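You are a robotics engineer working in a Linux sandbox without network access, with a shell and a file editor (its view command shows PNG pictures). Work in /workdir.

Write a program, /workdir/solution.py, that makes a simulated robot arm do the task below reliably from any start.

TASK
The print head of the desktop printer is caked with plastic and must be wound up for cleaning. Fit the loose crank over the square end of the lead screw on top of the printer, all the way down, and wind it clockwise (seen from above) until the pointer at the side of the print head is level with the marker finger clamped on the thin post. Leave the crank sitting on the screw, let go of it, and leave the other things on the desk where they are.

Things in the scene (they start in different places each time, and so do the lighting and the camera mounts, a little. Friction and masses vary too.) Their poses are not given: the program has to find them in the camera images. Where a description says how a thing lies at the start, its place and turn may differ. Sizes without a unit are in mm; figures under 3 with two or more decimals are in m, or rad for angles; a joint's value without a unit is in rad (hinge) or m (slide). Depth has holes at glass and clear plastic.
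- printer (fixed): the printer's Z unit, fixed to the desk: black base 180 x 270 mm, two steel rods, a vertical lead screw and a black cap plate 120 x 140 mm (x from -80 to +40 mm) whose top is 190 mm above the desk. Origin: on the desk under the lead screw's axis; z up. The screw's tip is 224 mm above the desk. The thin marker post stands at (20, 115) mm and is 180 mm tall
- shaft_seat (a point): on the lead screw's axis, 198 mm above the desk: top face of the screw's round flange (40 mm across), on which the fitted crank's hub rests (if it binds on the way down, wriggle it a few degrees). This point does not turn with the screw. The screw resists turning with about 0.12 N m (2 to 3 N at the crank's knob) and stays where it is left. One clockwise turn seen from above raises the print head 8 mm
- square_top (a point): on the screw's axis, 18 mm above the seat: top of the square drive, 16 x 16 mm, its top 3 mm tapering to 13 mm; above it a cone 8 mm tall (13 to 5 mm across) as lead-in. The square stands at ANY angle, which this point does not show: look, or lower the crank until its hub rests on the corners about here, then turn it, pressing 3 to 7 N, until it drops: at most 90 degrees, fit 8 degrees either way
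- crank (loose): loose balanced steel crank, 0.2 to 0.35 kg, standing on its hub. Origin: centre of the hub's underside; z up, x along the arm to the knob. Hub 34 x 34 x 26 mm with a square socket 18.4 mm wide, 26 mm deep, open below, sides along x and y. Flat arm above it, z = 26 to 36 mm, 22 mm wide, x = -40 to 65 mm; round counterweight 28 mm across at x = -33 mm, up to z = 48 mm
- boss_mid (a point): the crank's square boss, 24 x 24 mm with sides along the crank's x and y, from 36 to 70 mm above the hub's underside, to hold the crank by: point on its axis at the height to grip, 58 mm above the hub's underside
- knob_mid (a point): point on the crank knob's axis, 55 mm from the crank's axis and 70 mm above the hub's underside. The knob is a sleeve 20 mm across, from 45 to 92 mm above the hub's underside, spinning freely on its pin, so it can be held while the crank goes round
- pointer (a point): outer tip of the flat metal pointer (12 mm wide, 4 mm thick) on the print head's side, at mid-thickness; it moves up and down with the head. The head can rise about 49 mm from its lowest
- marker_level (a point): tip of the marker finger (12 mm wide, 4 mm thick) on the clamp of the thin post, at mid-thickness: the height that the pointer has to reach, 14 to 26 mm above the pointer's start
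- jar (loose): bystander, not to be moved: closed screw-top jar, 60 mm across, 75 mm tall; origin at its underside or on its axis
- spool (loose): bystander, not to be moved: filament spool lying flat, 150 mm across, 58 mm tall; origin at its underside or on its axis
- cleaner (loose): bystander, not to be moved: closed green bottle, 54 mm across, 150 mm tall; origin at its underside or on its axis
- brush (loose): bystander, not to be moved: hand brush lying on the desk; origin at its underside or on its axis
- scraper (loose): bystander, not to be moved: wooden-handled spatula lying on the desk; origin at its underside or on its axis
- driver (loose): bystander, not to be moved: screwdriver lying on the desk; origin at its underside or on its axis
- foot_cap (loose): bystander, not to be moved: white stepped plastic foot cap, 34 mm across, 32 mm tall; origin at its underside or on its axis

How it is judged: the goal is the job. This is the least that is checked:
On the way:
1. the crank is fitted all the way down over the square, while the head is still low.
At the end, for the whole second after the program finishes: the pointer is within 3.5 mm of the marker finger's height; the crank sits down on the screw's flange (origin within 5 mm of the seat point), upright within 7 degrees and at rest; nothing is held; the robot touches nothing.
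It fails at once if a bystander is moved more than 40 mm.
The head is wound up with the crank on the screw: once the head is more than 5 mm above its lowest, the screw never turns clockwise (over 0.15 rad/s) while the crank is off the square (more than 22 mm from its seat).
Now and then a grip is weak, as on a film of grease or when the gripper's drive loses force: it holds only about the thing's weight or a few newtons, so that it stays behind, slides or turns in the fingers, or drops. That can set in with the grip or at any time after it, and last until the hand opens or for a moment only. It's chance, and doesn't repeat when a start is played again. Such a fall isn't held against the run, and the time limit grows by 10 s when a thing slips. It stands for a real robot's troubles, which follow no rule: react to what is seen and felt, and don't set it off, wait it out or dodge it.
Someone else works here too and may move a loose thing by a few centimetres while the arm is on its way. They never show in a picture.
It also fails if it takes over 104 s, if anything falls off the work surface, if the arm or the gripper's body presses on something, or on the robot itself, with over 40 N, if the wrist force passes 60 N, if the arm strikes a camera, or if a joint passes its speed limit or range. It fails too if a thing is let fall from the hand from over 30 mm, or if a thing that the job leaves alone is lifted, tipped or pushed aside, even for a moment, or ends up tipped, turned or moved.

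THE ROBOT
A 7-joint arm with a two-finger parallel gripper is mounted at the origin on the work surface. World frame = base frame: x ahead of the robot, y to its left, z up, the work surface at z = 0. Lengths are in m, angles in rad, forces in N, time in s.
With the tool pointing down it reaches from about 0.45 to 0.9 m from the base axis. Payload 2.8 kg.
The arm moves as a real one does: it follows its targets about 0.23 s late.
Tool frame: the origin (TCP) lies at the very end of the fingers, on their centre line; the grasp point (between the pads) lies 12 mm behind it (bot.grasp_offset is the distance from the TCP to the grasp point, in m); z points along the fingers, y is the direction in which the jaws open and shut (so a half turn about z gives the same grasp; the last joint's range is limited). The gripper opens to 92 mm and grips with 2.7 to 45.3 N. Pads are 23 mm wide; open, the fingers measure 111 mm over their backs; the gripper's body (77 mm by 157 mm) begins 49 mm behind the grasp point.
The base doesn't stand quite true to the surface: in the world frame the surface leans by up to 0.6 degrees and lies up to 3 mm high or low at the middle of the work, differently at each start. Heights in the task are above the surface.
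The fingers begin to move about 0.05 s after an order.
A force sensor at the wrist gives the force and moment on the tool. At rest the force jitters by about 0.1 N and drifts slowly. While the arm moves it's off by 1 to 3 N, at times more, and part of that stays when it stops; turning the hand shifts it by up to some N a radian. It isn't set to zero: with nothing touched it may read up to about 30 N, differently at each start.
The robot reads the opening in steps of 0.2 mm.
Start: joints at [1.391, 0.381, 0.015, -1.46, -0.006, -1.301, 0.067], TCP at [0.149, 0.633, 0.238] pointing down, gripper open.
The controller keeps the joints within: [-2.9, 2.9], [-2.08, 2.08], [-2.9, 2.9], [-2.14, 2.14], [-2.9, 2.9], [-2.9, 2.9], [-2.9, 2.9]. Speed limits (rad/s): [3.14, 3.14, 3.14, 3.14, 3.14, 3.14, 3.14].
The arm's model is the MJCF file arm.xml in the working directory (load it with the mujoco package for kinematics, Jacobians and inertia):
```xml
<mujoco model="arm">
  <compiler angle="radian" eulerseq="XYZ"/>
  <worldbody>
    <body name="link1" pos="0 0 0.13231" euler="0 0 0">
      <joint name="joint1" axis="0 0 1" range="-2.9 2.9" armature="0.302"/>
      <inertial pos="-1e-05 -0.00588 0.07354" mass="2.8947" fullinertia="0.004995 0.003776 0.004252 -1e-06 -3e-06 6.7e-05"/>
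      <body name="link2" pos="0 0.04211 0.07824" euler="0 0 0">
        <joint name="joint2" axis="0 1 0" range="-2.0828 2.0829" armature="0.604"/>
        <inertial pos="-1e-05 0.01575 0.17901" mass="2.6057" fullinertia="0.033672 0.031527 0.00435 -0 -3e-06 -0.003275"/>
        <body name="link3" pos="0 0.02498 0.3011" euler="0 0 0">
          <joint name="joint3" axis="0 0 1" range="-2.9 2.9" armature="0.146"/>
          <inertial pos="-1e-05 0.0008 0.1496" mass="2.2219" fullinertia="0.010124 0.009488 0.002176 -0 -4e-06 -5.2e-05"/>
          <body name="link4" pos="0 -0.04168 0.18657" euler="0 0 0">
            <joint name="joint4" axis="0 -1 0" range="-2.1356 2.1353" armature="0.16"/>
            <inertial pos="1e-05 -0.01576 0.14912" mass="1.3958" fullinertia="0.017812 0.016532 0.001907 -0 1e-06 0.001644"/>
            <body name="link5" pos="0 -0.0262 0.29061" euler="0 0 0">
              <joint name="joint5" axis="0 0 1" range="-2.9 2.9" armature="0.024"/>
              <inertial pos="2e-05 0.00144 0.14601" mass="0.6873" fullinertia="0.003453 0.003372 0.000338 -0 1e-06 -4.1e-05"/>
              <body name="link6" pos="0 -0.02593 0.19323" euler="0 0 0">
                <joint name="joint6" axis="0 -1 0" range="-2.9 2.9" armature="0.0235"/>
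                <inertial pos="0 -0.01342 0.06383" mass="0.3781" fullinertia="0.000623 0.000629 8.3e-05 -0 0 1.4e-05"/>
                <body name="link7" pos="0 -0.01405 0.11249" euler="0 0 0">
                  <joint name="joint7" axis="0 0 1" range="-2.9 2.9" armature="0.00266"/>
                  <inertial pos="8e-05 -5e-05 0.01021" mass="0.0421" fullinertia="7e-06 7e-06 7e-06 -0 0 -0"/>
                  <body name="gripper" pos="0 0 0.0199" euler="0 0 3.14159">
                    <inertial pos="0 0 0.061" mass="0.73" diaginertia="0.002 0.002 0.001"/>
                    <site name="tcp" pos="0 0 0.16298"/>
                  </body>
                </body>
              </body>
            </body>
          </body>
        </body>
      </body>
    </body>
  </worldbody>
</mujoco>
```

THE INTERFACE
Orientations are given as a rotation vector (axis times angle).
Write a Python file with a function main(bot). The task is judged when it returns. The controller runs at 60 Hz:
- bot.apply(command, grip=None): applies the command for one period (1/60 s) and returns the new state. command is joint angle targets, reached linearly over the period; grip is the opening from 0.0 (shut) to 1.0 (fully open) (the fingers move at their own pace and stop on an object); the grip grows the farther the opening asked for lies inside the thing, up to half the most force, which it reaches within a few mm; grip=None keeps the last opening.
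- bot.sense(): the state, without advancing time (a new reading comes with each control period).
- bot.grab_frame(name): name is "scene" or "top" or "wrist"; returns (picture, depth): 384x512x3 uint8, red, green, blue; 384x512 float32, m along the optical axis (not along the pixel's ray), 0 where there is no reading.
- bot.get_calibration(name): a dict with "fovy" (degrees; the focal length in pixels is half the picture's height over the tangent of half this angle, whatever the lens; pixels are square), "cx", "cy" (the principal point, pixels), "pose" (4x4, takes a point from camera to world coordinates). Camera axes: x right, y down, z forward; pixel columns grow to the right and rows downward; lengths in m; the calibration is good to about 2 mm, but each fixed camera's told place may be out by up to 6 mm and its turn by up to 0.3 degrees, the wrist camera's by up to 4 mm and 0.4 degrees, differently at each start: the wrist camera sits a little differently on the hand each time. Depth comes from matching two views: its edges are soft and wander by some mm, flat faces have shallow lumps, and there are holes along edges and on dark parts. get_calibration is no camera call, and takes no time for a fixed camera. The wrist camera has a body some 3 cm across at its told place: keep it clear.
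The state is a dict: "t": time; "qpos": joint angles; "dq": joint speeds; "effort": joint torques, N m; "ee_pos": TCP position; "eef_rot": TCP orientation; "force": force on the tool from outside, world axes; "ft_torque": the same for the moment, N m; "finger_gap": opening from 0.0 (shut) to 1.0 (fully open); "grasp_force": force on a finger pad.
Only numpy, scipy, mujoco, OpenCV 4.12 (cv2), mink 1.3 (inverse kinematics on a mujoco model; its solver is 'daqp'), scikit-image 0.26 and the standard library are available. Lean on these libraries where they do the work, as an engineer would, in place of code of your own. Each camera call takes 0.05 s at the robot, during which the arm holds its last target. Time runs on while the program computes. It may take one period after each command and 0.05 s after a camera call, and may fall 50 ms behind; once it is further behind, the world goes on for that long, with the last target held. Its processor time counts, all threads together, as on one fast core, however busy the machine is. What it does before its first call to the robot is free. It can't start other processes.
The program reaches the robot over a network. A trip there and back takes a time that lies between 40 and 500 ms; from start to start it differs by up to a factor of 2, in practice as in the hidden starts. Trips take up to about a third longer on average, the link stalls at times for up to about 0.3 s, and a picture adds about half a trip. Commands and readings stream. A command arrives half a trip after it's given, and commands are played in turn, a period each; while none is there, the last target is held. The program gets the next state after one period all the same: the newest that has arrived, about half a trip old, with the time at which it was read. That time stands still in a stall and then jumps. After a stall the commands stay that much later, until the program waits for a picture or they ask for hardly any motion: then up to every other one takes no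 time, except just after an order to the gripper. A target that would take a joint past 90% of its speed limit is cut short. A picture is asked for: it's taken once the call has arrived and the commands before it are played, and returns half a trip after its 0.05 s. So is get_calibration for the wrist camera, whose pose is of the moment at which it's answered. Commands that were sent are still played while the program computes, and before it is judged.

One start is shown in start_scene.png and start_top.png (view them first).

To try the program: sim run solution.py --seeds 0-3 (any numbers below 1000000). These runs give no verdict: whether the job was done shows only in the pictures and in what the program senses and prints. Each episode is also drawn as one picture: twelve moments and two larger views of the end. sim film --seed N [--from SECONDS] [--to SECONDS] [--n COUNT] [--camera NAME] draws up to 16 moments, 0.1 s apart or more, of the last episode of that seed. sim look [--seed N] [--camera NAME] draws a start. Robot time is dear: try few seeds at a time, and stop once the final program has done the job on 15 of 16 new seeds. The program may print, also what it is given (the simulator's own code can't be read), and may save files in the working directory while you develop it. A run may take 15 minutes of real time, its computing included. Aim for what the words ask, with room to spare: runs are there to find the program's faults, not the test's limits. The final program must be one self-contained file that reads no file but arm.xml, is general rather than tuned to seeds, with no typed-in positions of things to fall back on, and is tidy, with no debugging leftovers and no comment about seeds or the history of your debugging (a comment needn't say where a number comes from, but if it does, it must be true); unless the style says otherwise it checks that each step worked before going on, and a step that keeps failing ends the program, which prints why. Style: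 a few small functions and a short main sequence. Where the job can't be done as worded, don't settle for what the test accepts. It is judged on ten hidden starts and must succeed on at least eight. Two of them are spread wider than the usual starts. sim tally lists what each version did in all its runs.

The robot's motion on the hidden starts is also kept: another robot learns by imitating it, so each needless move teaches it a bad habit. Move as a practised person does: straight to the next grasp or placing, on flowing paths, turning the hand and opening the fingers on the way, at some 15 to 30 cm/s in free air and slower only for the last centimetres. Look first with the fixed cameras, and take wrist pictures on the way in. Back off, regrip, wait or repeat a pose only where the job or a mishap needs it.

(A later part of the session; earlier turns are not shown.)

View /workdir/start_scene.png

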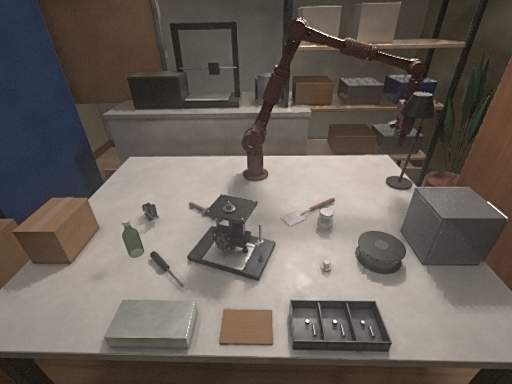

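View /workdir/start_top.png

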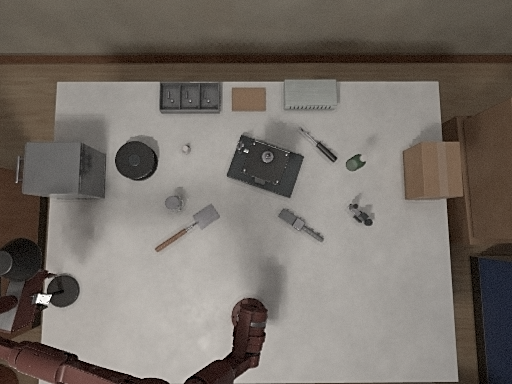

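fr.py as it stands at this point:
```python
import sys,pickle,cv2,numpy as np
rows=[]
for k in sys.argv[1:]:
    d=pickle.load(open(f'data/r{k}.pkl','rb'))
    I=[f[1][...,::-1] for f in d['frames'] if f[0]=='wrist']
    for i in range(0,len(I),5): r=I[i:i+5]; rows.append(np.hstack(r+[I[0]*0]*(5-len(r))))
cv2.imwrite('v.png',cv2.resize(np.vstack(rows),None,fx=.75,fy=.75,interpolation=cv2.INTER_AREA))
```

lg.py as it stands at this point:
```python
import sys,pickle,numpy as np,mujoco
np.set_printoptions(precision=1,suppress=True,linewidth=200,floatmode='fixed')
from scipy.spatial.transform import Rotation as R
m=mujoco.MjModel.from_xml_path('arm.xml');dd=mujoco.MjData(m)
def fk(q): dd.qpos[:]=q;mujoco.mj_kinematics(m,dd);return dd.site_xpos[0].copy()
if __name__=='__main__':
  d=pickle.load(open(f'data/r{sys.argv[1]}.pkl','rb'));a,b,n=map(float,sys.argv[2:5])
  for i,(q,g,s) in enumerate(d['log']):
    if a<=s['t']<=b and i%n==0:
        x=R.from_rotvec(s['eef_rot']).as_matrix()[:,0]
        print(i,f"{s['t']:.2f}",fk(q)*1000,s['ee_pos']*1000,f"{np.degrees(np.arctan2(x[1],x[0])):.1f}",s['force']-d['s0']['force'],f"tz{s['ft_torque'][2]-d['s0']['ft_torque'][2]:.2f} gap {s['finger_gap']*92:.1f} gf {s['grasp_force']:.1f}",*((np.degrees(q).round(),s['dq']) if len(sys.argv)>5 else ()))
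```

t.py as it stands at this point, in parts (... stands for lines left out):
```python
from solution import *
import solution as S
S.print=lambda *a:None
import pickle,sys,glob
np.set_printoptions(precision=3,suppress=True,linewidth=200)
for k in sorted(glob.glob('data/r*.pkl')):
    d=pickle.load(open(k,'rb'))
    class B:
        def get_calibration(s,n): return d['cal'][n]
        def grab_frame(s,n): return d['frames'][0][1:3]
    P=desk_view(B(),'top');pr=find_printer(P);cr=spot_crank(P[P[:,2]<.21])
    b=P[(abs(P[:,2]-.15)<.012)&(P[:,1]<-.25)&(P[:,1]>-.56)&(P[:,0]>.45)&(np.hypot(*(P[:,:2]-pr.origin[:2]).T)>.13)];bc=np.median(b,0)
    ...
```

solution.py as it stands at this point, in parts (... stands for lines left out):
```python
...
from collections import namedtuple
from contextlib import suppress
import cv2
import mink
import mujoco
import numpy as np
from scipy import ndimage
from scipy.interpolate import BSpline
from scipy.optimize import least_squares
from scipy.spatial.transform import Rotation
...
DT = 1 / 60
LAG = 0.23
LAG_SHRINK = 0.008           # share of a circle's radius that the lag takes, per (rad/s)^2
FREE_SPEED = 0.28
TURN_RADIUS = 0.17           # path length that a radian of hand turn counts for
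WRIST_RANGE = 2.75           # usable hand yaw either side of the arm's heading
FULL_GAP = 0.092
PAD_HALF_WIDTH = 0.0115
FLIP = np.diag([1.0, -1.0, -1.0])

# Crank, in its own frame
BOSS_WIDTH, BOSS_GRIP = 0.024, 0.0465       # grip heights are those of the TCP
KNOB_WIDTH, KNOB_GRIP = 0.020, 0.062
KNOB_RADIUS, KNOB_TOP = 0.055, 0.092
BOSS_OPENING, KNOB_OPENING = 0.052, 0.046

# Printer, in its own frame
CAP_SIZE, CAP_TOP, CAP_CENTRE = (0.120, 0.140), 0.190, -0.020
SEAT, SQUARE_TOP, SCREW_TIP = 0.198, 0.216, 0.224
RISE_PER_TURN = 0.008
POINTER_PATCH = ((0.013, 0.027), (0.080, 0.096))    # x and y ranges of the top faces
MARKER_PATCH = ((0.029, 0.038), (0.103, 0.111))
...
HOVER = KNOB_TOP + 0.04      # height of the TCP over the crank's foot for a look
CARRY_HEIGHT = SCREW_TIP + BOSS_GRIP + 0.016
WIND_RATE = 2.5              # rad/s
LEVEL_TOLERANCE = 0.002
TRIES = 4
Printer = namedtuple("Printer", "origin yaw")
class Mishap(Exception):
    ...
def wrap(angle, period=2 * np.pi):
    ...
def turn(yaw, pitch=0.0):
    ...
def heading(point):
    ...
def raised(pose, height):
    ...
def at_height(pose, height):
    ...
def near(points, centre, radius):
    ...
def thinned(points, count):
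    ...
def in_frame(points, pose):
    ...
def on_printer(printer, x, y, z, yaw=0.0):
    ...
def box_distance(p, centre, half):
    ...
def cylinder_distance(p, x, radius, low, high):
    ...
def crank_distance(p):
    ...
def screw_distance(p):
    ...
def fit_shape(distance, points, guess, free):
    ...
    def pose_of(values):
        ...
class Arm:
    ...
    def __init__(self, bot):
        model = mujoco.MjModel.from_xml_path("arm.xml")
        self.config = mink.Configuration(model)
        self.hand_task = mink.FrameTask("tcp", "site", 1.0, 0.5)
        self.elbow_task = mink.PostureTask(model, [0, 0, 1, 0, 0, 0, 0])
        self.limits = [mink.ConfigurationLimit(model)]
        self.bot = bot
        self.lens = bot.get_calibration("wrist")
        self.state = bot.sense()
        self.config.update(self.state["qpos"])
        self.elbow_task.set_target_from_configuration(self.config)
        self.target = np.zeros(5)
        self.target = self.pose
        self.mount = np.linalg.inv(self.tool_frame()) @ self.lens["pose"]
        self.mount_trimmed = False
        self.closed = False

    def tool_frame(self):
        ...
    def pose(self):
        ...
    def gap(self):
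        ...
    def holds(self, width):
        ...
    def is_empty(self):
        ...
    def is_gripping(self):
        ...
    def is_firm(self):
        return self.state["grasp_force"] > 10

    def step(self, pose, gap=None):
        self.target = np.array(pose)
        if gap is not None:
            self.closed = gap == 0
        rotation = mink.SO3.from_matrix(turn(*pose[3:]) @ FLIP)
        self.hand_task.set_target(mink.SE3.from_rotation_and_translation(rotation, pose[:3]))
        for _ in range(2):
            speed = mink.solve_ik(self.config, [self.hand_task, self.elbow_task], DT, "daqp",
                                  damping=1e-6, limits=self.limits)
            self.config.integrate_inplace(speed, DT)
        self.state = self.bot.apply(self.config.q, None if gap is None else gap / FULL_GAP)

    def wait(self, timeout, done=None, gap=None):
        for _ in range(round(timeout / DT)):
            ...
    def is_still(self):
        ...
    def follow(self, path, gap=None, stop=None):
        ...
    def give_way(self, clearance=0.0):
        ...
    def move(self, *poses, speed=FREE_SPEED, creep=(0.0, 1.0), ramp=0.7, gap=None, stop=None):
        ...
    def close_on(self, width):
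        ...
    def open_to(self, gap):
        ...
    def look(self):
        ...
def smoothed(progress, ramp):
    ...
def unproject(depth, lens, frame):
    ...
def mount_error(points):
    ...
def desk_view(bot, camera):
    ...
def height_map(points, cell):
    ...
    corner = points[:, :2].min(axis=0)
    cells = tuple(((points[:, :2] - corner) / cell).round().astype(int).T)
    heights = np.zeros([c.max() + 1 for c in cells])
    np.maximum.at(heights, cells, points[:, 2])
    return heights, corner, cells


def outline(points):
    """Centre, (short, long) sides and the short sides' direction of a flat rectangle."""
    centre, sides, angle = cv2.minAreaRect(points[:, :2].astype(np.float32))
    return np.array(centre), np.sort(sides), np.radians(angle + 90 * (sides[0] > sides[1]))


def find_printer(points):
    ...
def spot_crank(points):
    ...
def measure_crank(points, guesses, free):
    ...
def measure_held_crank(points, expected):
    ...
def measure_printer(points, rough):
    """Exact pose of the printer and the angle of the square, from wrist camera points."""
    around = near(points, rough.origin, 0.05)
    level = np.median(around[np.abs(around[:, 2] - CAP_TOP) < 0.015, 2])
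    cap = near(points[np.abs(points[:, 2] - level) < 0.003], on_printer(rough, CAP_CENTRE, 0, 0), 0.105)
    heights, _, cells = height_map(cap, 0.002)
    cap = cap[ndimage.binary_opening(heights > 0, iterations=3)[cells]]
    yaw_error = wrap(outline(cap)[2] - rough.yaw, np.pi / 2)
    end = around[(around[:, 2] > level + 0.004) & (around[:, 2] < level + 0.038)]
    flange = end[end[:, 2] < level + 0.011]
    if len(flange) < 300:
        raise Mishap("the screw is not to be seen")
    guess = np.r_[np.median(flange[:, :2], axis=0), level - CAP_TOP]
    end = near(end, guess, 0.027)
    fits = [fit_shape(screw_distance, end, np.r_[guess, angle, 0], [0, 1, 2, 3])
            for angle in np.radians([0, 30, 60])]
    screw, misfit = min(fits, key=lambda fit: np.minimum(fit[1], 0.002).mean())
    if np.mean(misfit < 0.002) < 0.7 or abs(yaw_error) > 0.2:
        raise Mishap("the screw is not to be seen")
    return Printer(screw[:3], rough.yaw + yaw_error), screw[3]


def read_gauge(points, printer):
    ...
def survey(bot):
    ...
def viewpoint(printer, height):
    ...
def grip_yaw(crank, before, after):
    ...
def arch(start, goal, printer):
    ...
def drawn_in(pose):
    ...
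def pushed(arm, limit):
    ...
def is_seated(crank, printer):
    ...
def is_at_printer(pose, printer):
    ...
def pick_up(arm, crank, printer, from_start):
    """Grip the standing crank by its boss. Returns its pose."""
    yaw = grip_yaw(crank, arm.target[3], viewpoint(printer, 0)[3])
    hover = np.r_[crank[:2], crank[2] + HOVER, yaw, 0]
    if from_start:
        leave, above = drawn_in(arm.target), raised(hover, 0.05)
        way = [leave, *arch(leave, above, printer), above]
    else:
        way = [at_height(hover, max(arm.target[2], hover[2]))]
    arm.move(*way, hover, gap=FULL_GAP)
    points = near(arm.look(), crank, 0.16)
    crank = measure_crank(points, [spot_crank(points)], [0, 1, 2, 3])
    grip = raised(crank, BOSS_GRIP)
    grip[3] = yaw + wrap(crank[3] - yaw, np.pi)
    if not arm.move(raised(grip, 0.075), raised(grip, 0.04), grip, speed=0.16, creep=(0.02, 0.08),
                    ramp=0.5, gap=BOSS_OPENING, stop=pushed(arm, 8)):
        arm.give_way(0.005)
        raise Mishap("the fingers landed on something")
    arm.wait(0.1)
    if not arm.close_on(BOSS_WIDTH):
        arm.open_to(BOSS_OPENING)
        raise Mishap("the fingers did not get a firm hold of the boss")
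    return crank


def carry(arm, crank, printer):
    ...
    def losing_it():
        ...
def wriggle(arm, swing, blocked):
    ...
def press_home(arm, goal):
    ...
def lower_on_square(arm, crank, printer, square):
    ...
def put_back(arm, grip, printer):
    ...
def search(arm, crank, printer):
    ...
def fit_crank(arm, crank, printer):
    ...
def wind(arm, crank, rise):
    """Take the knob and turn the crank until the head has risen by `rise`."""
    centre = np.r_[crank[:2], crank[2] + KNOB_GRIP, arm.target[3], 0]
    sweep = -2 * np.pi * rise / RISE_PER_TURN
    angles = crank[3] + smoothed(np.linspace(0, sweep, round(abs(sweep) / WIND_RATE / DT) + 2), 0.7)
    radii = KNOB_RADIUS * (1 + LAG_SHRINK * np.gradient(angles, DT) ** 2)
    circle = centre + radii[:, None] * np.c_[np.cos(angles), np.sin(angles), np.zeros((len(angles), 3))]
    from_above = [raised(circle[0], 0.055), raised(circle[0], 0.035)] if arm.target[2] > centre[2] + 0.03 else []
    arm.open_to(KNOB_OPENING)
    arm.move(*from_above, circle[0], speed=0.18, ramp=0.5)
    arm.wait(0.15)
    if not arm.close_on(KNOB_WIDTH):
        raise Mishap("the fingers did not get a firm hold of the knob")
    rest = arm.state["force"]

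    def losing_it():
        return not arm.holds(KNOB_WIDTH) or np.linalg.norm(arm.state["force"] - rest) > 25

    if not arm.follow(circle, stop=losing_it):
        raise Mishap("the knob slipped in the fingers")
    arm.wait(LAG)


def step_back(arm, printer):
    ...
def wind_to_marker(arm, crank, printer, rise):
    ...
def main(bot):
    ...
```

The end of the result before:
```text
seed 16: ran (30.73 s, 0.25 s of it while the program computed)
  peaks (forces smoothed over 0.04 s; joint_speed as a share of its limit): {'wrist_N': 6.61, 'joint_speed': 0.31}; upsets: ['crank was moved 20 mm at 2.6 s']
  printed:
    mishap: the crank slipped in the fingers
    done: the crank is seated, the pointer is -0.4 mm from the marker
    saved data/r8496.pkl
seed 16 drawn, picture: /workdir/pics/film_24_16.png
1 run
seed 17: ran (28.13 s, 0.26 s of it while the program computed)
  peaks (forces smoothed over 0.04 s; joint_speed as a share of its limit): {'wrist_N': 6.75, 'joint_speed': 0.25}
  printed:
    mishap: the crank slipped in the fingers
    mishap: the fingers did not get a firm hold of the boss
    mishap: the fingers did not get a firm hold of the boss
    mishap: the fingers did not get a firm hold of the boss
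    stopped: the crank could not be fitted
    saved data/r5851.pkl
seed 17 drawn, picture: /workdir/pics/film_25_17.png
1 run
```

```bash
cd /workdir; cat > fd.py <<'E'

_firm=Arm.is_firm; _open=Arm.open_to; F={'on':0}
def firm(s):
    if F['on']==0 and s.closed and .07<s.state['ee_pos'][2]<.12: F['on']=1
    return _firm(s) and F['on']!=1
def opn(s,g):
    if F['on']==1: F['on']=2
    _open(s,g)
Arm.is_firm=firm; Arm.open_to=opn
_mp=measure_printer
def measure_printer(p,r):
    a,b=_mp(p,r); return a,b-.35
E
cat solution.py rec.py fd.py > devd.py; sim run devd.py --seeds 17
```

```text
seed 17: ran (32.82 s, 0.28 s of it while the program computed)
  peaks (forces smoothed over 0.04 s; joint_speed as a share of its limit): {'wrist_N': 13.69, 'joint_speed': 0.32}
  printed:
    PIC top 0.22 dq 0.001
    PIC wrist 3.65 dq 0.015
    mishap: the crank slipped in the fingers
    PIC wrist 10.57 dq 0.009
    PIC wrist 11.76 dq 0.003
    PIC wrist 16.34 dq 0.041
    PIC wrist 20.89 dq 0.001
    PIC wrist 31.14 dq 0.082
    PIC wrist 31.39 dq 0.04
    done: the crank is seated, the pointer is +0.8 mm from the marker
    saved data/r5851.pkl
seed 17 drawn, picture: /workdir/pics/film_26_17.png
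1 run
```

```bash
cd /workdir; sim run solution.py --seeds 100-107
```

```text
seed 100: ran (25.97 s, 0.12 s of it while the program computed)
  peaks (forces smoothed over 0.04 s; joint_speed as a share of its limit): {'wrist_N': 8.0, 'joint_speed': 0.45}
  printed:
    done: the crank is seated, the pointer is -0.2 mm from the marker
seed 101: ran (25.77 s, 0.11 s of it while the program computed)
  peaks (forces smoothed over 0.04 s; joint_speed as a share of its limit): {'wrist_N': 8.62, 'joint_speed': 0.28}
  printed:
    done: the crank is seated, the pointer is -0.3 mm from the marker
seed 102: ran (24.32 s, 0.07 s of it while the program computed)
  peaks (forces smoothed over 0.04 s; joint_speed as a share of its limit): {'wrist_N': 8.19, 'joint_speed': 0.32}; upsets: ['crank was moved 26 mm at 2.4 s']
  printed:
    done: the crank is seated, the pointer is -0.4 mm from the marker
seed 103: ran (25.97 s, 0.12 s of it while the program computed)
  peaks (forces smoothed over 0.04 s; joint_speed as a share of its limit): {'wrist_N': 8.09, 'joint_speed': 0.27}; upsets: ['crank was moved 18 mm at 5.0 s']
  printed:
    done: the crank is seated, the pointer is -0.0 mm from the marker
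seed 104: ran (27.27 s, 0.06 s of it while the program computed)
  peaks (forces smoothed over 0.04 s; joint_speed as a share of its limit): {'wrist_N': 15.02, 'joint_speed': 0.2}
  printed:
    done: the crank is seated, the pointer is +0.1 mm from the marker
seed 105: ran (24.62 s, 0.12 s of it while the program computed)
  peaks (forces smoothed over 0.04 s; joint_speed as a share of its limit): {'wrist_N': 7.51, 'joint_speed': 0.25}; upsets: ['crank was moved 29 mm at 2.6 s']
  printed:
    done: the crank is seated, the pointer is -0.4 mm from the marker
seed 106: ran (21.67 s, 0.07 s of it while the program computed)
  peaks (forces smoothed over 0.04 s; joint_speed as a share of its limit): {'wrist_N': 7.85, 'joint_speed': 0.19}
  printed:
    done: the crank is seated, the pointer is +0.5 mm from the marker
seed 107: ran (22.2 s, 0.13 s of it while the program computed)
  peaks (forces smoothed over 0.04 s; joint_speed as a share of its limit): {'wrist_N': 6.96, 'joint_speed': 0.28}
  printed:
    done: the crank is seated, the pointer is -0.3 mm from the marker
seed 100 drawn, picture: /workdir/pics/film_34_100.png
seed 101 drawn, picture: /workdir/pics/film_34_101.png
seed 102 drawn, picture: /workdir/pics/film_34_102.png
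seed 103 drawn, picture: /workdir/pics/film_34_103.png
seed 104 drawn, picture: /workdir/pics/film_34_104.png
seed 105 drawn, picture: /workdir/pics/film_34_105.png
seed 106 drawn, picture: /workdir/pics/film_34_106.png
seed 107 drawn, picture: /workdir/pics/film_34_107.png
8 run
```

```bash
cd /workdir; sim run solution.py --seeds 108-115 | grep -v drawn; sim tally | tail -8
```

View /workdir/pics/film_34_104.png

```text
seed 108: ran (26.01 s, 0.12 s of it while the program computed)
  peaks (forces smoothed over 0.04 s; joint_speed as a share of its limit): {'wrist_N': 6.49, 'joint_speed': 0.2}; upsets: ['crank was moved 27 mm at 5.4 s']
  printed:
    done: the crank is seated, the pointer is -0.4 mm from the marker
seed 109: ran (22.18 s, 0.13 s of it while the program computed)
  peaks (forces smoothed over 0.04 s; joint_speed as a share of its limit): {'wrist_N': 7.28, 'joint_speed': 0.33}
  printed:
    done: the crank is seated, the pointer is +0.1 mm from the marker
seed 110: ran (24.42 s, 0.05 s of it while the program computed)
  peaks (forces smoothed over 0.04 s; joint_speed as a share of its limit): {'wrist_N': 8.33, 'joint_speed': 0.2}
  printed:
    done: the crank is seated, the pointer is -0.4 mm from the marker
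seed 111: ran (24.58 s, 0.18 s of it while the program computed)
  peaks (forces smoothed over 0.04 s; joint_speed as a share of its limit): {'wrist_N': 9.74, 'joint_speed': 0.4}
  printed:
    done: the crank is seated, the pointer is -0.6 mm from the marker
seed 112: ran (23.57 s, 0.12 s of it while the program computed)
  peaks (forces smoothed over 0.04 s; joint_speed as a share of its limit): {'wrist_N': 9.74, 'joint_speed': 0.27}
  printed:
    done: the crank is seated, the pointer is -0.2 mm from the marker
seed 113: ran (25.85 s, 0.08 s of it while the program computed)
  peaks (forces smoothed over 0.04 s; joint_speed as a share of its limit): {'wrist_N': 9.31, 'joint_speed': 0.28}
  printed:
    done: the crank is seated, the pointer is -0.5 mm from the marker
seed 114: ran (28.83 s, 0.05 s of it while the program computed)
  peaks (forces smoothed over 0.04 s; joint_speed as a share of its limit): {'wrist_N': 7.62, 'joint_speed': 0.39}
  printed:
    mishap: the crank slipped in the fingers
    done: the crank is seated, the pointer is -0.6 mm from the marker
seed 115: ran (25.65 s, 0.24 s of it while the program computed)
  peaks (forces smoothed over 0.04 s; joint_speed as a share of its limit): {'wrist_N': 8.55, 'joint_speed': 0.25}
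  printed:
    done: the crank is seated, the pointer is -0.1 mm from the marker
8 run
version 7, devb.py: 1 runs, on seeds 14; peak wrist force 18 N, highest fall 0 mm, largest shift of a thing to be left alone 0 mm
version 8, devc.py: 1 runs, on seeds 15; peak wrist force 18 N, highest fall 0 mm, largest shift of a thing to be left alone 0 mm
version 9, deva.py: 1 runs, on seeds 16; peak wrist force 23 N, highest fall 0 mm, largest shift of a thing to be left alone 0 mm
version 10, devd.py: 1 runs, on seeds 17; peak wrist force 10 N, highest fall 1 mm, largest shift of a thing to be left alone 3 mm
version 11, deva.py: 1 runs, on seeds 16; peak wrist force 7 N, highest fall 0 mm, largest shift of a thing to be left alone 0 mm
version 12, devd.py: 1 runs, on seeds 17; peak wrist force 7 N, highest fall 6 mm, largest shift of a thing to be left alone 3 mm
version 13, devd.py: 1 runs, on seeds 17; peak wrist force 14 N, highest fall 6 mm, largest shift of a thing to be left alone 4 mm
version 14, solution.py as it stands: 16 runs, on seeds 100-115; peak wrist force 15 N, highest fall 0 mm, largest shift of a thing to be left alone 0 mm
```

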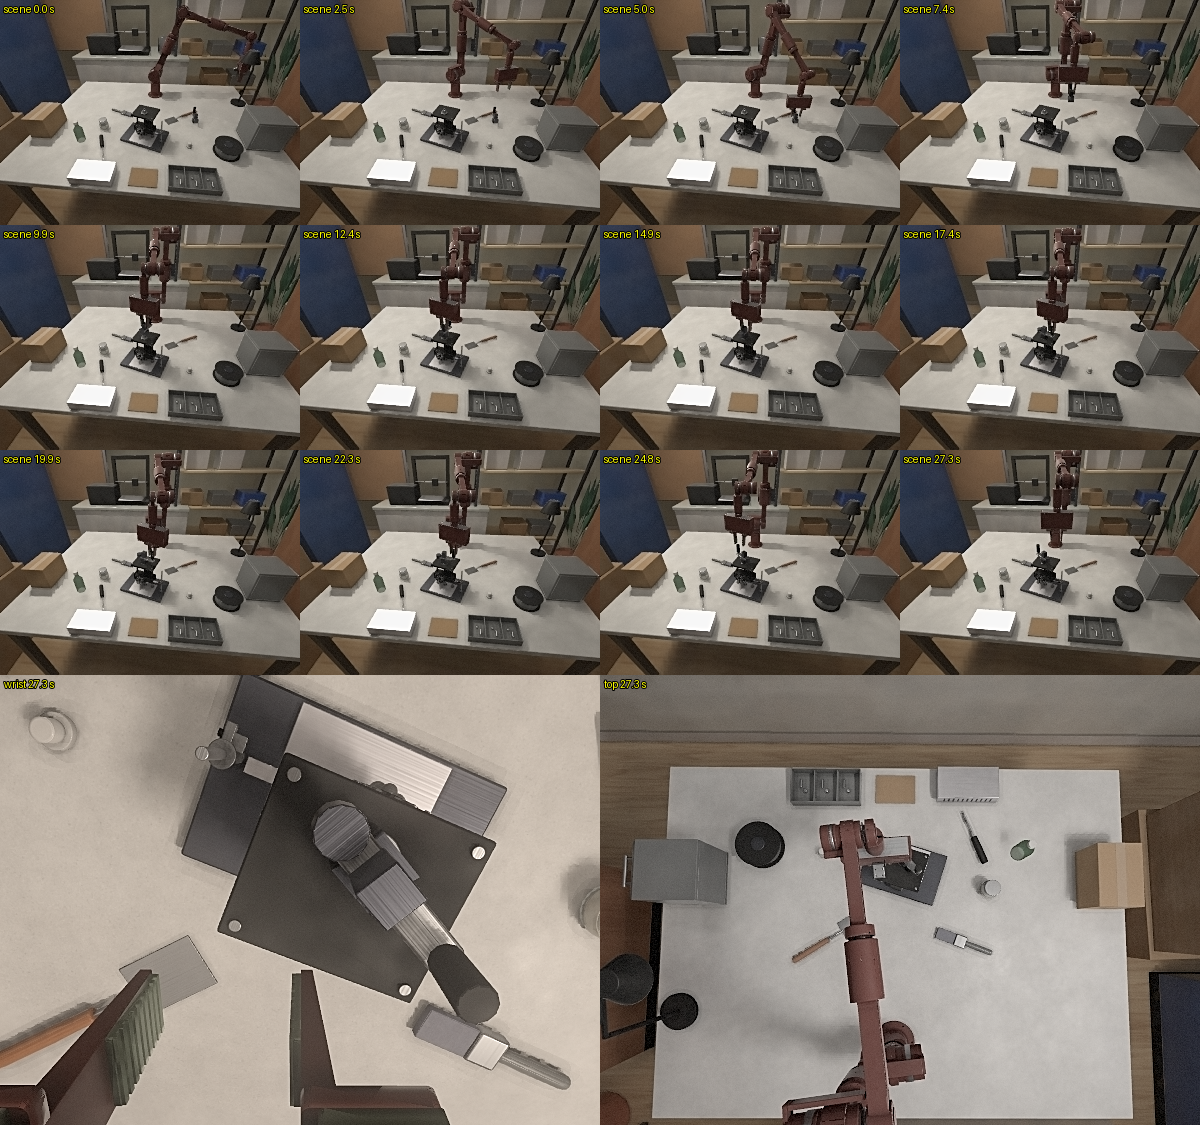

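```bash
cd /workdir; sim tally; sim film --seed 114 --from 4 --to 13 --n 16 --camera wrist; sim film --seed 17 --from 0 --to 7.5 --n 16 --camera top; python fr.py 5851; python lg.py 5851 2.8 6 6
```

View /workdir/v.png

```text
versions 1-2: 4 runs
version 3, dev.py: 2 runs, on seeds 0-1; peak wrist force 25 N, highest fall 0 mm, largest shift of a thing to be left alone 0 mm
version 4, dev.py: 4 runs, on seeds 1-4; peak wrist force 10 N, highest fall 0 mm, largest shift of a thing to be left alone 0 mm
version 5, dev.py: 8 runs, on seeds 5-12; peak wrist force 9 N, highest fall 0 mm, largest shift of a thing to be left alone 0 mm
version 6, deva.py: 1 runs, on seeds 13; peak wrist force 22 N, highest fall 0 mm, largest shift of a thing to be left alone 0 mm
version 7, devb.py: 1 runs, on seeds 14; peak wrist force 18 N, highest fall 0 mm, largest shift of a thing to be left alone 0 mm
version 8, devc.py: 1 runs, on seeds 15; peak wrist force 18 N, highest fall 0 mm, largest shift of a thing to be left alone 0 mm
version 9, deva.py: 1 runs, on seeds 16; peak wrist force 23 N, highest fall 0 mm, largest shift of a thing to be left alone 0 mm
version 10, devd.py: 1 runs, on seeds 17; peak wrist force 10 N, highest fall 1 mm, largest shift of a thing to be left alone 3 mm
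version 11, deva.py: 1 runs, on seeds 16; peak wrist force 7 N, highest fall 0 mm, largest shift of a thing to be left alone 0 mm
version 12, devd.py: 1 runs, on seeds 17; peak wrist force 7 N, highest fall 6 mm, largest shift of a thing to be left alone 3 mm
version 13, devd.py: 1 runs, on seeds 17; peak wrist force 14 N, highest fall 6 mm, largest shift of a thing to be left alone 4 mm
version 14, solution.py as it stands: 16 runs, on seeds 100-115; peak wrist force 15 N, highest fall 0 mm, largest shift of a thing to be left alone 0 mm
picture: /workdir/pics/part_0_114.png
picture: /workdir/pics/part_1_17.png
156 2.84 [599.4 340.0 147.3] [511.2 358.6 183.0] 97.6 [-0.1 -1.6  0.8] tz-0.27 gap 91.9 gf 0.0
162 2.94 [608.5 338.4 136.0] [537.6 354.1 175.6] 98.9 [ 0.2 -0.4  0.4] tz-0.29 gap 91.9 gf 0.0
168 3.04 [610.5 338.1 129.2] [562.0 349.3 166.5] 100.1 [0.8 0.3 0.6] tz-0.31 gap 91.9 gf 0.0
174 3.14 [610.6 338.1 127.3] [583.1 343.4 155.8] 100.9 [ 0.5  0.9 -0.4] tz-0.34 gap 91.9 gf 0.0
180 3.16 [610.6 338.1 127.2] [586.0 342.3 154.0] 101.0 [ 0.1  0.2 -0.1] tz-0.33 gap 91.9 gf 0.0
186 3.34 [610.6 338.1 127.2] [603.6 339.2 136.7] 101.8 [-0.3 -0.6 -0.3] tz-0.34 gap 91.9 gf 0.0
192 3.43 [610.6 338.1 127.2] [606.9 338.8 132.1] 101.9 [0.3 0.2 0.1] tz-0.33 gap 91.9 gf 0.0
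198 3.80 [610.6 338.1 127.2] [610.0 338.9 127.6] 102.1 [0.1 0.0 0.2] tz-0.33 gap 91.9 gf 0.0
204 3.90 [611.1 338.3 127.2] [609.8 339.4 127.4] 102.1 [ 0.3 -0.0 -0.1] tz-0.34 gap 86.4 gf 0.0
210 4.00 [612.1 338.8 125.2] [609.4 340.3 127.3] 102.3 [-0.0  0.0 -0.2] tz-0.34 gap 63.9 gf 0.0
216 4.09 [613.0 339.2 113.5] [609.9 339.7 127.3] 102.6 [ 0.1 -0.0 -0.5] tz-0.33 gap 53.7 gf 0.0
222 4.19 [613.0 339.2  97.3] [610.7 339.4 126.9] 103.7 [-0.3  0.1  0.5] tz-0.36 gap 52.2 gf 0.0
228 4.29 [613.0 339.2  82.4] [612.1 339.7 123.6] 105.8 [-0.6  0.2  0.5] tz-0.40 gap 52.0 gf 0.0
234 4.40 [613.0 339.2  70.2] [614.4 340.8 114.7] 107.7 [0.9 0.5 0.8] tz-0.43 gap 52.0 gf 0.0
240 4.48 [613.0 339.2  61.4] [614.2 340.5 103.3] 108.4 [-0.2 -0.7  0.1] tz-0.43 gap 52.0 gf 0.0
246 4.60 [613.0 339.2  56.0] [613.5 339.9  87.0] 108.9 [-0.6  0.1  0.1] tz-0.45 gap 52.0 gf 0.0
252 4.68 [613.0 339.2  53.7] [613.3 339.6  77.5] 109.0 [ 0.3 -0.0 -0.3] tz-0.44 gap 52.0 gf 0.0
258 4.80 [613.0 339.2  53.4] [613.2 339.5  66.9] 109.1 [-0.2 -0.2 -0.2] tz-0.45 gap 52.0 gf 0.0
264 4.90 [613.0 339.2  53.4] [613.0 339.4  60.5] 109.1 [1.0 0.6 0.5] tz-0.43 gap 52.0 gf 0.0
270 4.99 [613.0 339.2  53.4] [613.0 339.4  57.0] 109.1 [-0.2  0.4 -0.1] tz-0.47 gap 52.0 gf 0.0
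276 5.09 [613.0 339.2  53.4] [613.0 339.4  55.1] 109.1 [0.0 0.2 0.5] tz-0.43 gap 46.4 gf 0.0
282 5.19 [613.0 339.2  53.4] [612.8 339.3  54.3] 109.1 [-2.1 -1.2 -0.6] tz-0.45 gap 24.0 gf 2.7
288 5.30 [613.0 339.2  53.5] [612.8 339.2  54.3] 109.1 [-0.6 -0.0  1.4] tz-0.45 gap 24.0 gf 22.6
294 5.40 [613.0 339.2  54.8] [612.8 339.2  54.2] 109.1 [-0.6 -0.0  2.2] tz-0.43 gap 24.0 gf 22.6
300 5.50 [613.0 339.2  59.8] [612.8 339.2  54.2] 109.1 [-0.7 -0.0  2.5] tz-0.46 gap 24.0 gf 22.6
306 5.60 [613.0 339.1  71.0] [612.8 339.2  54.2] 109.1 [-0.7 -0.1  2.5] tz-0.46 gap 24.0 gf 22.6
312 5.70 [612.9 338.6  89.2] [612.8 339.2  54.2] 109.1 [-0.6 -0.0  2.5] tz-0.46 gap 24.0 gf 22.6
318 5.78 [612.6 337.4 113.1] [611.9 338.7  54.7] 109.1 [-0.1  0.7 -3.4] tz-0.44 gap 24.0 gf 22.6
324 5.90 [612.1 335.1 140.1] [609.0 336.9  64.6] 108.8 [-0.1  0.2 -6.1] tz-0.48 gap 24.0 gf 22.7
330 5.92 [611.3 331.2 167.7] [609.1 337.0  68.0] 108.9 [-0.6  0.2 -6.0] tz-0.42 gap 24.0 gf 22.6
```

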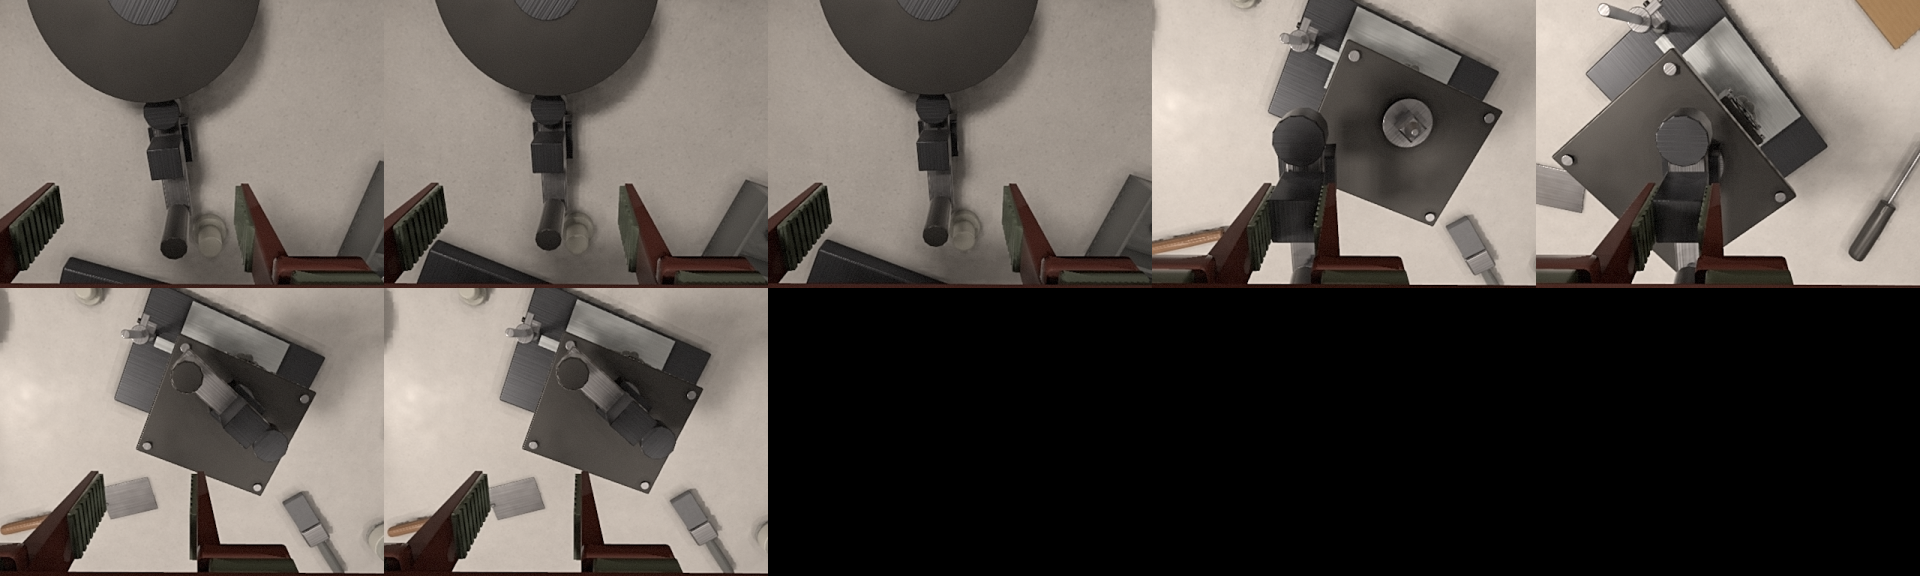

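```bash
cd /workdir; cat > t.py <<'E'
from solution import *
import pickle,glob
np.set_printoptions(precision=3,suppress=True,linewidth=200)
def pts(d,f):
    s=d['s0'];T=np.eye(4);T[:3,:3]=Rotation.from_rotvec(s['eef_rot']).as_matrix();T[:3,3]=s['ee_pos'];M=np.linalg.inv(T)@d['cal']['wrist']['pose']
    s=f[3];T[:3,:3]=Rotation.from_rotvec(s['eef_rot']).as_matrix();T[:3,3]=s['ee_pos'];P=unproject(f[2],d['cal']['wrist'],M)
    x,y,z=P.T;P=P[~((z<.004)&(abs(x)<.02)&(abs(y)>.04))&(z>-.052)];return P@T[:3,:3].T+T[:3,3]
if __name__=='__main__':
  o=[]
  for k in sorted(glob.glob('data/r*.pkl')):
    d=pickle.load(open(k,'rb'));f=[f for f in d['frames'] if f[0]=='wrist'][0];P=near(pts(d,f),f[3]['ee_pos'],.16)
    c=measure_crank(P,[spot_crank(P)],[0,1,2,3]);L=in_frame(P,c);L=L[(L[:,2]>.02)&(abs(L[:,:2])<.1).all(1)];L=L[np.argsort(L[:,2])]
    im=np.zeros((380,380,3),np.uint8);im[((.1-L[:,0])*1895).astype(int),((.1-L[:,1])*1895).astype(int)]=cv2.applyColorMap((np.clip(L[:,2]/.1,0,1)*255).astype(np.uint8),cv2.COLORMAP_TURBO)[:,0];im=cv2.dilate(im,np.ones((2,2)))
    cv2.circle(im,(190,int(.133*1895)),int(.014*1895),(255,255,255));cv2.putText(im,k[6:-4],(5,20),0,.6,(255,255,255));o.append(im)
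  o+=[im*0]*(-len(o)%5);cv2.imwrite('v.png',np.vstack([np.hstack(o[i:i+5]) for i in range(0,len(o),5)]))
E
python t.py
```

View /workdir/v.png

View /workdir/pics/part_0_114.png

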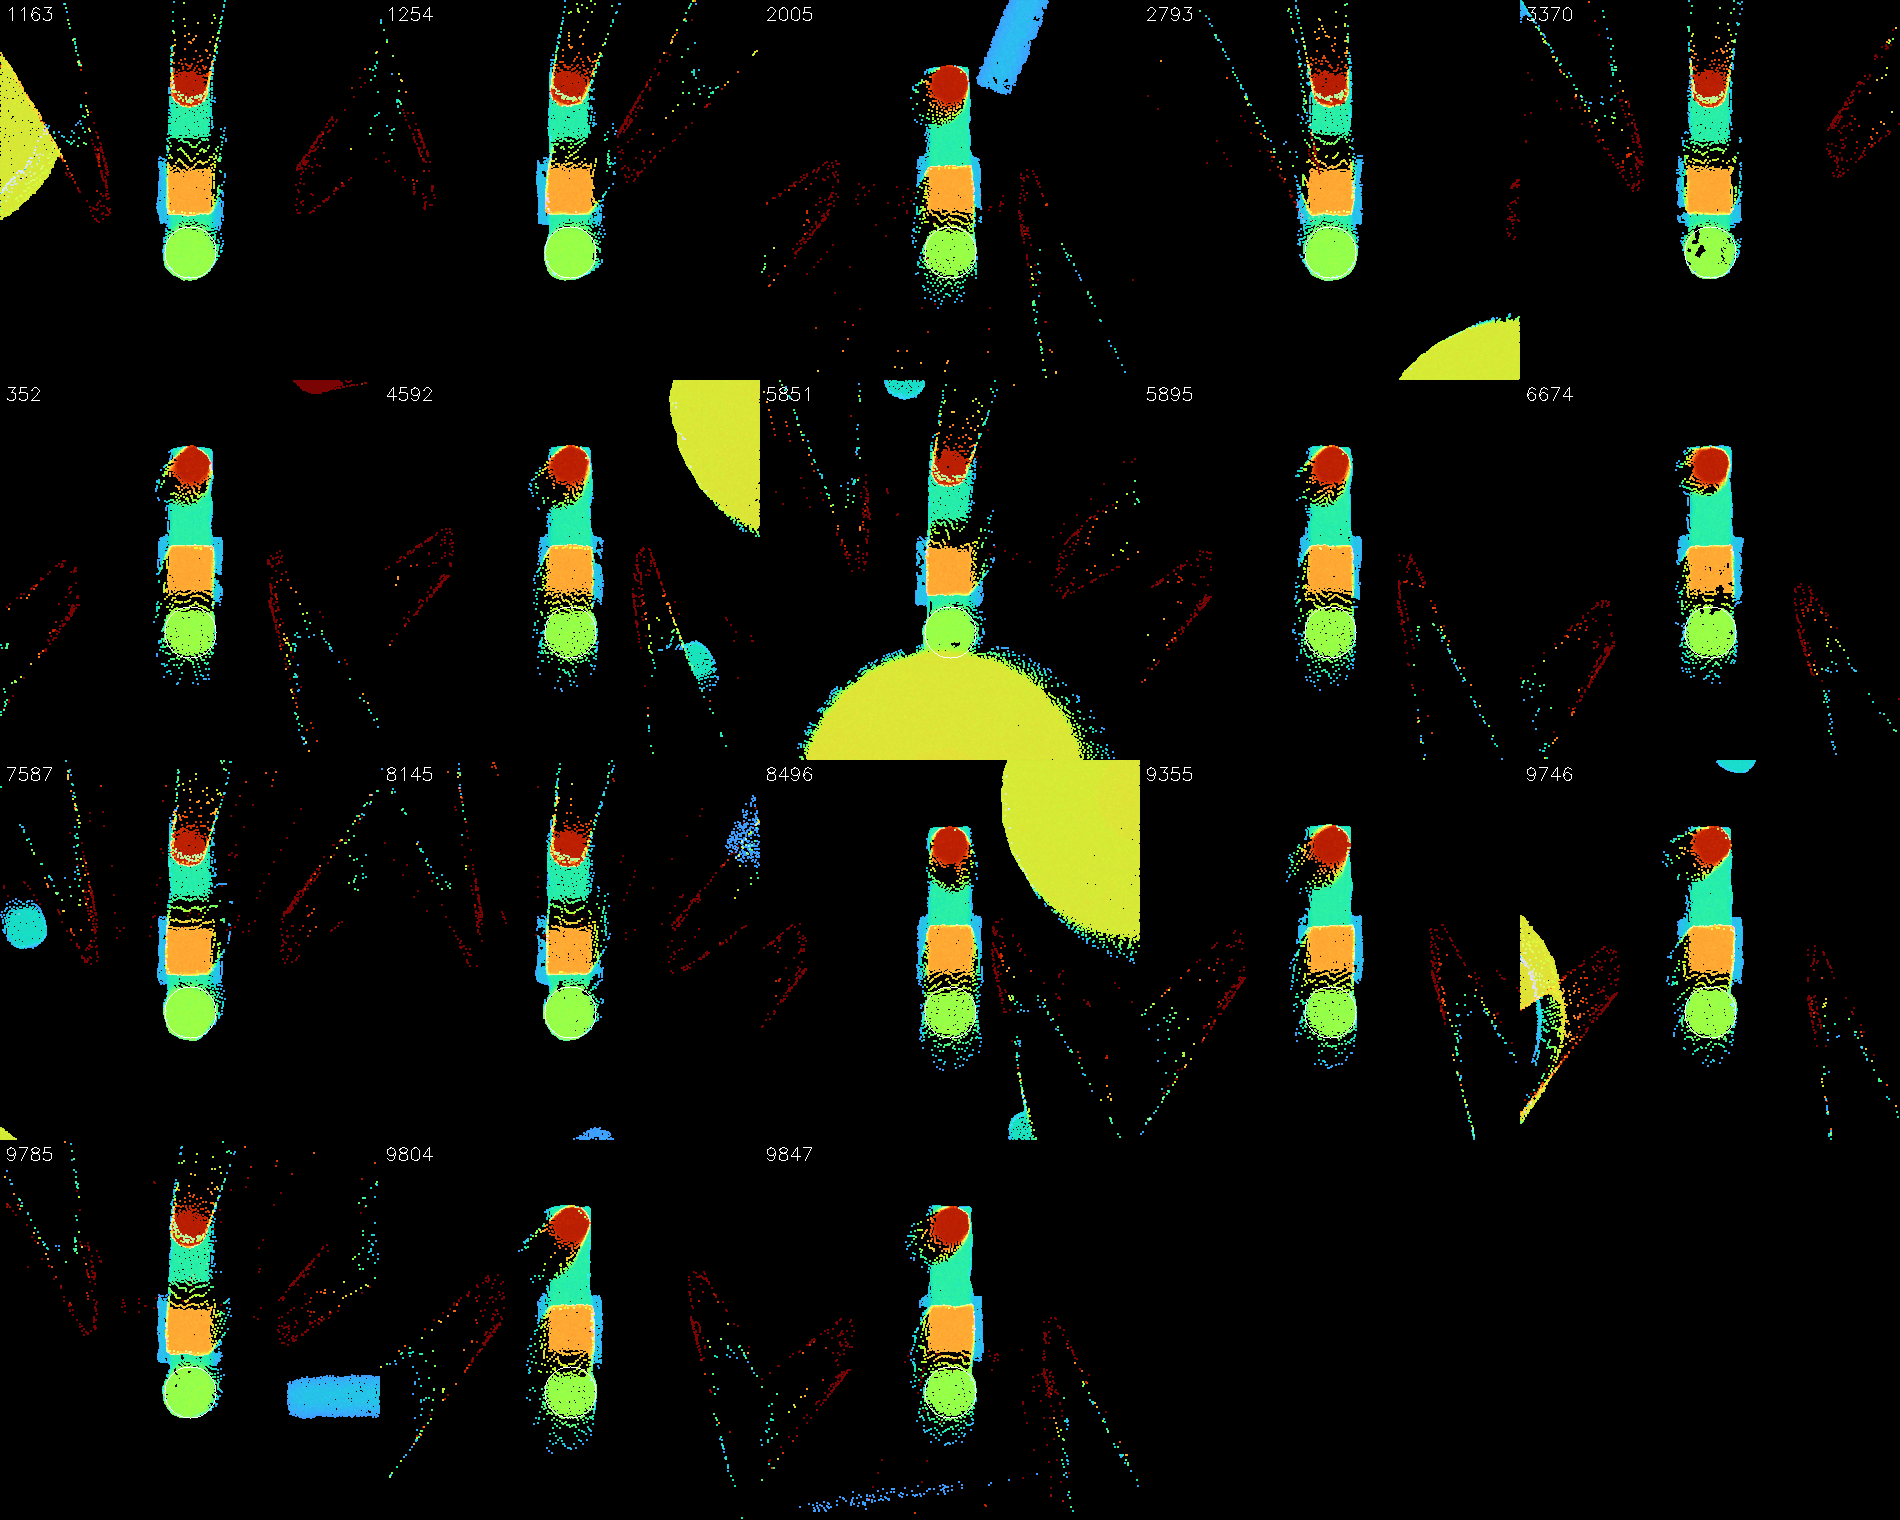

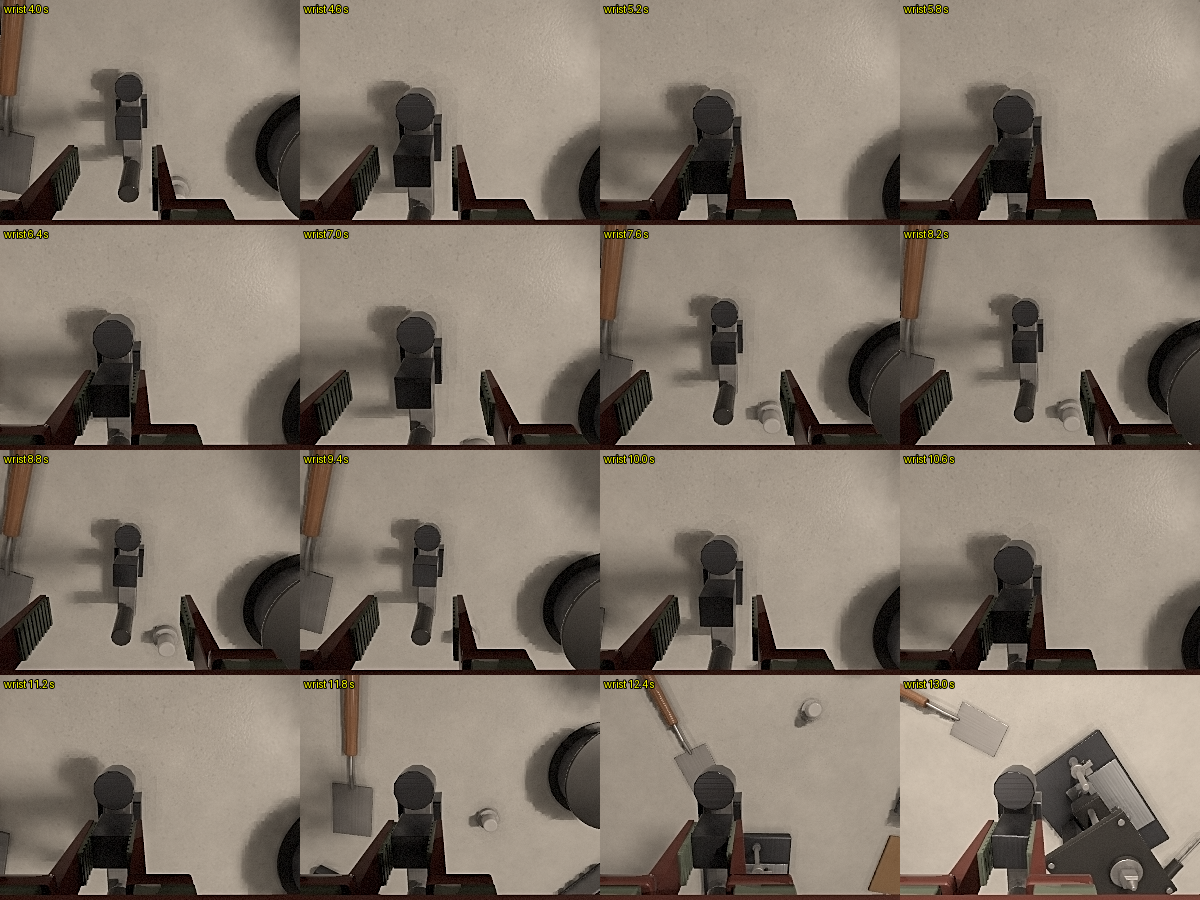

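```bash
cd /workdir; cat ed.py > e1.py; cat >> e1.py <<'E'
rep("BOSS_OPENING, KNOB_OPENING = 0.052, 0.046\n","OPENING = 0.046                             # finger gap for getting round the boss or the knob\n")
s=s.replace("BOSS_OPENING","OPENING").replace("KNOB_OPENING","OPENING")
rep("        self.closed = False\n","        self.closed = False\n        self.last_firm = -np.inf\n")
rep('''        return self.state["grasp_force"] > 10
''','''        return self.state["t"] - self.last_firm < 0.15
''')
rep('''None if gap is None else gap / FULL_GAP)
''','''None if gap is None else gap / FULL_GAP)
        if self.state["grasp_force"] > 10:
            self.last_firm = self.state["t"]
''')
rep('''def outline(''','''def solid(points):
    """The wrist camera points that lie on broad surfaces, without the strays along edges."""
    if not len(points):
        return points
    heights, _, cells = height_map(points, 0.002)
    return points[ndimage.binary_opening(heights > 0, iterations=3)[cells]]


def outline(''')
rep('''    heights, _, cells = height_map(cap, 0.002)
    cap = cap[ndimage.binary_opening(heights > 0, iterations=3)[cells]]
    yaw_error = wrap(outline(cap)[2]''','''    yaw_error = wrap(outline(solid(cap))[2]''')
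rep('''def measure_printer(''','''def way_out(points, crank):
    """The shortest slide after which the crank rises clear of whatever overhangs it."""
    local = in_frame(near(points, crank, 0.12), crank)
    local = local[(local[:, 2] > 0.04) & (local[:, 2] < KNOB_TOP)]
    others = thinned(solid(local[crank_distance(local) > 0.005]), 2000)[:, :2]
    directions = np.array([turn(angle)[:2, 0] for angle in np.radians(np.arange(0, 360, 30))])
    for length in np.arange(0, 0.04, 0.004):
        room = [box_distance(others - slide, (0.009, 0), (0.056, 0.017)).min(initial=1.0)
                for slide in length * directions]
        if max(room) > 0.008:
            return turn(crank[3])[:, :2] @ directions[np.argmax(room)] * length
    return np.zeros(3)


def measure_printer(''')
rep('''    grip[3] = yaw + wrap(crank[3] - yaw, np.pi)
''','''    grip[3] = yaw + wrap(crank[3] - yaw, np.pi)
    slide = np.r_[way_out(points, crank), 0, 0]
''')
rep('''        raise Mishap("the fingers did not get a firm hold of the boss")
    return crank
''','''        raise Mishap("the fingers did not get a firm hold of the boss")
    if slide.any():
        arm.move(raised(grip + slide, 0.002), speed=0.08, ramp=0.4)
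    return crank + arm.target - grip
''')
rep('"""Grip the standing crank by its boss. Returns its pose."""','"""Grip the standing crank by its boss and free it for lifting. Returns its pose."""')
open('solution.py','w').write(s)
E
python e1.py; cat > t2.py <<'E'
from t import *
import time
for k in sorted(glob.glob('data/r*.pkl')):
    d=pickle.load(open(k,'rb'));f=[f for f in d['frames'] if f[0]=='wrist'][0];P=near(pts(d,f),f[3]['ee_pos'],.16)
    c=measure_crank(P,[spot_crank(P)],[0,1,2,3]);t=time.time();w=way_out(P,c);print(k,w@turn(c[3]),round(time.time()-t,3))
    G=[(l[2]['grasp_force'],l[2]['finger_gap']*92) for l in d['log']];i=next(i for i,g in enumerate(G) if g[0]>10);print('    ',np.array(G[i-2:i+9])[:,0].round(0))
E
python t2.py; cat solution.py rec.py > dev.py; sim run dev.py --seeds 17 | grep -v PIC; sim tally | tail -2
```

```text
data/r1163.pkl [0. 0. 0.] 0.014
     [ 0.  0. 23. 23. 23. 23. 23. 23. 23. 23. 23.]
data/r1254.pkl [0. 0. 0.] 0.008
     [ 0.  0. 23. 23. 23. 23. 23. 23. 23. 23. 23.]
data/r2005.pkl [0. 0. 0.] 0.007
     [ 0.  0. 20. 23. 23. 23. 23. 23. 23. 23. 23.]
data/r2793.pkl [0. 0. 0.] 0.012
     [ 0.  0. 23. 23. 23. 23. 23. 23. 23. 23. 23.]
data/r3370.pkl [0. 0. 0.] 0.008
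     [ 0.  2. 23. 23. 23. 23. 23. 23. 23. 23. 23.]
data/r352.pkl [0. 0. 0.] 0.008
     [ 0.  0. 21. 23. 23. 23. 23. 23. 23. 23. 23.]
data/r4592.pkl [0. 0. 0.] 0.014
     [ 0.  0. 20. 23. 23. 23. 23. 23. 23. 23. 23.]
data/r5851.pkl [0.016 0.    0.   ] 0.035
     [ 0.  3. 23. 23. 23. 23. 23. 23. 23. 23. 23.]
data/r5895.pkl [0. 0. 0.] 0.008
     [ 0.  0. 20. 23. 23. 23. 23. 23. 23. 23. 23.]
data/r6674.pkl [0. 0. 0.] 0.008
     [ 0.  2. 23. 23. 23. 23. 23. 23. 23. 23. 23.]
data/r7587.pkl [0. 0. 0.] 0.008
     [ 0.  1. 23. 23. 23. 23. 23. 23. 23. 23. 23.]
data/r8145.pkl [0. 0. 0.] 0.008
     [ 0.  0. 21. 23. 23. 23. 23. 23. 23. 23. 23.]
data/r8496.pkl [0. 0. 0.] 0.023
     [ 0.  3. 23. 23. 23. 23. 23. 23. 23. 23. 23.]
data/r9355.pkl [0. 0. 0.] 0.01
     [ 0.  2. 23. 23. 23. 23. 23. 23. 23. 23. 23.]
data/r9746.pkl [0. 0. 0.] 0.016
     [ 0.  0. 23. 23. 23. 23. 23. 23. 23. 23. 23.]
data/r9785.pkl [0. 0. 0.] 0.009
     [ 0.  0. 23. 23. 23. 23. 23. 23. 23. 23. 23.]
data/r9804.pkl [0. 0. 0.] 0.008
     [ 0.  0. 21. 23. 23. 23. 23. 23. 23. 23. 23.]
data/r9847.pkl [0. 0. 0.] 0.009
     [ 0.  0. 23. 23. 23. 23. 23. 23. 23. 23. 23.]
seed 17: ran (23.78 s, 0.23 s of it while the program computed)
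  peaks (forces smoothed over 0.04 s; joint_speed as a share of its limit): {'wrist_N': 8.13, 'joint_speed': 0.33}
  printed:
    done: the crank is seated, the pointer is -0.4 mm from the marker
    saved data/r5851.pkl
seed 17 drawn, picture: /workdir/pics/film_43_17.png
1 run
version 15, dev.py: 1 runs, on seeds 17; peak wrist force 8 N, highest fall 0 mm, largest shift of a thing to be left alone 0 mm
The program as it stands hasn't run.
```

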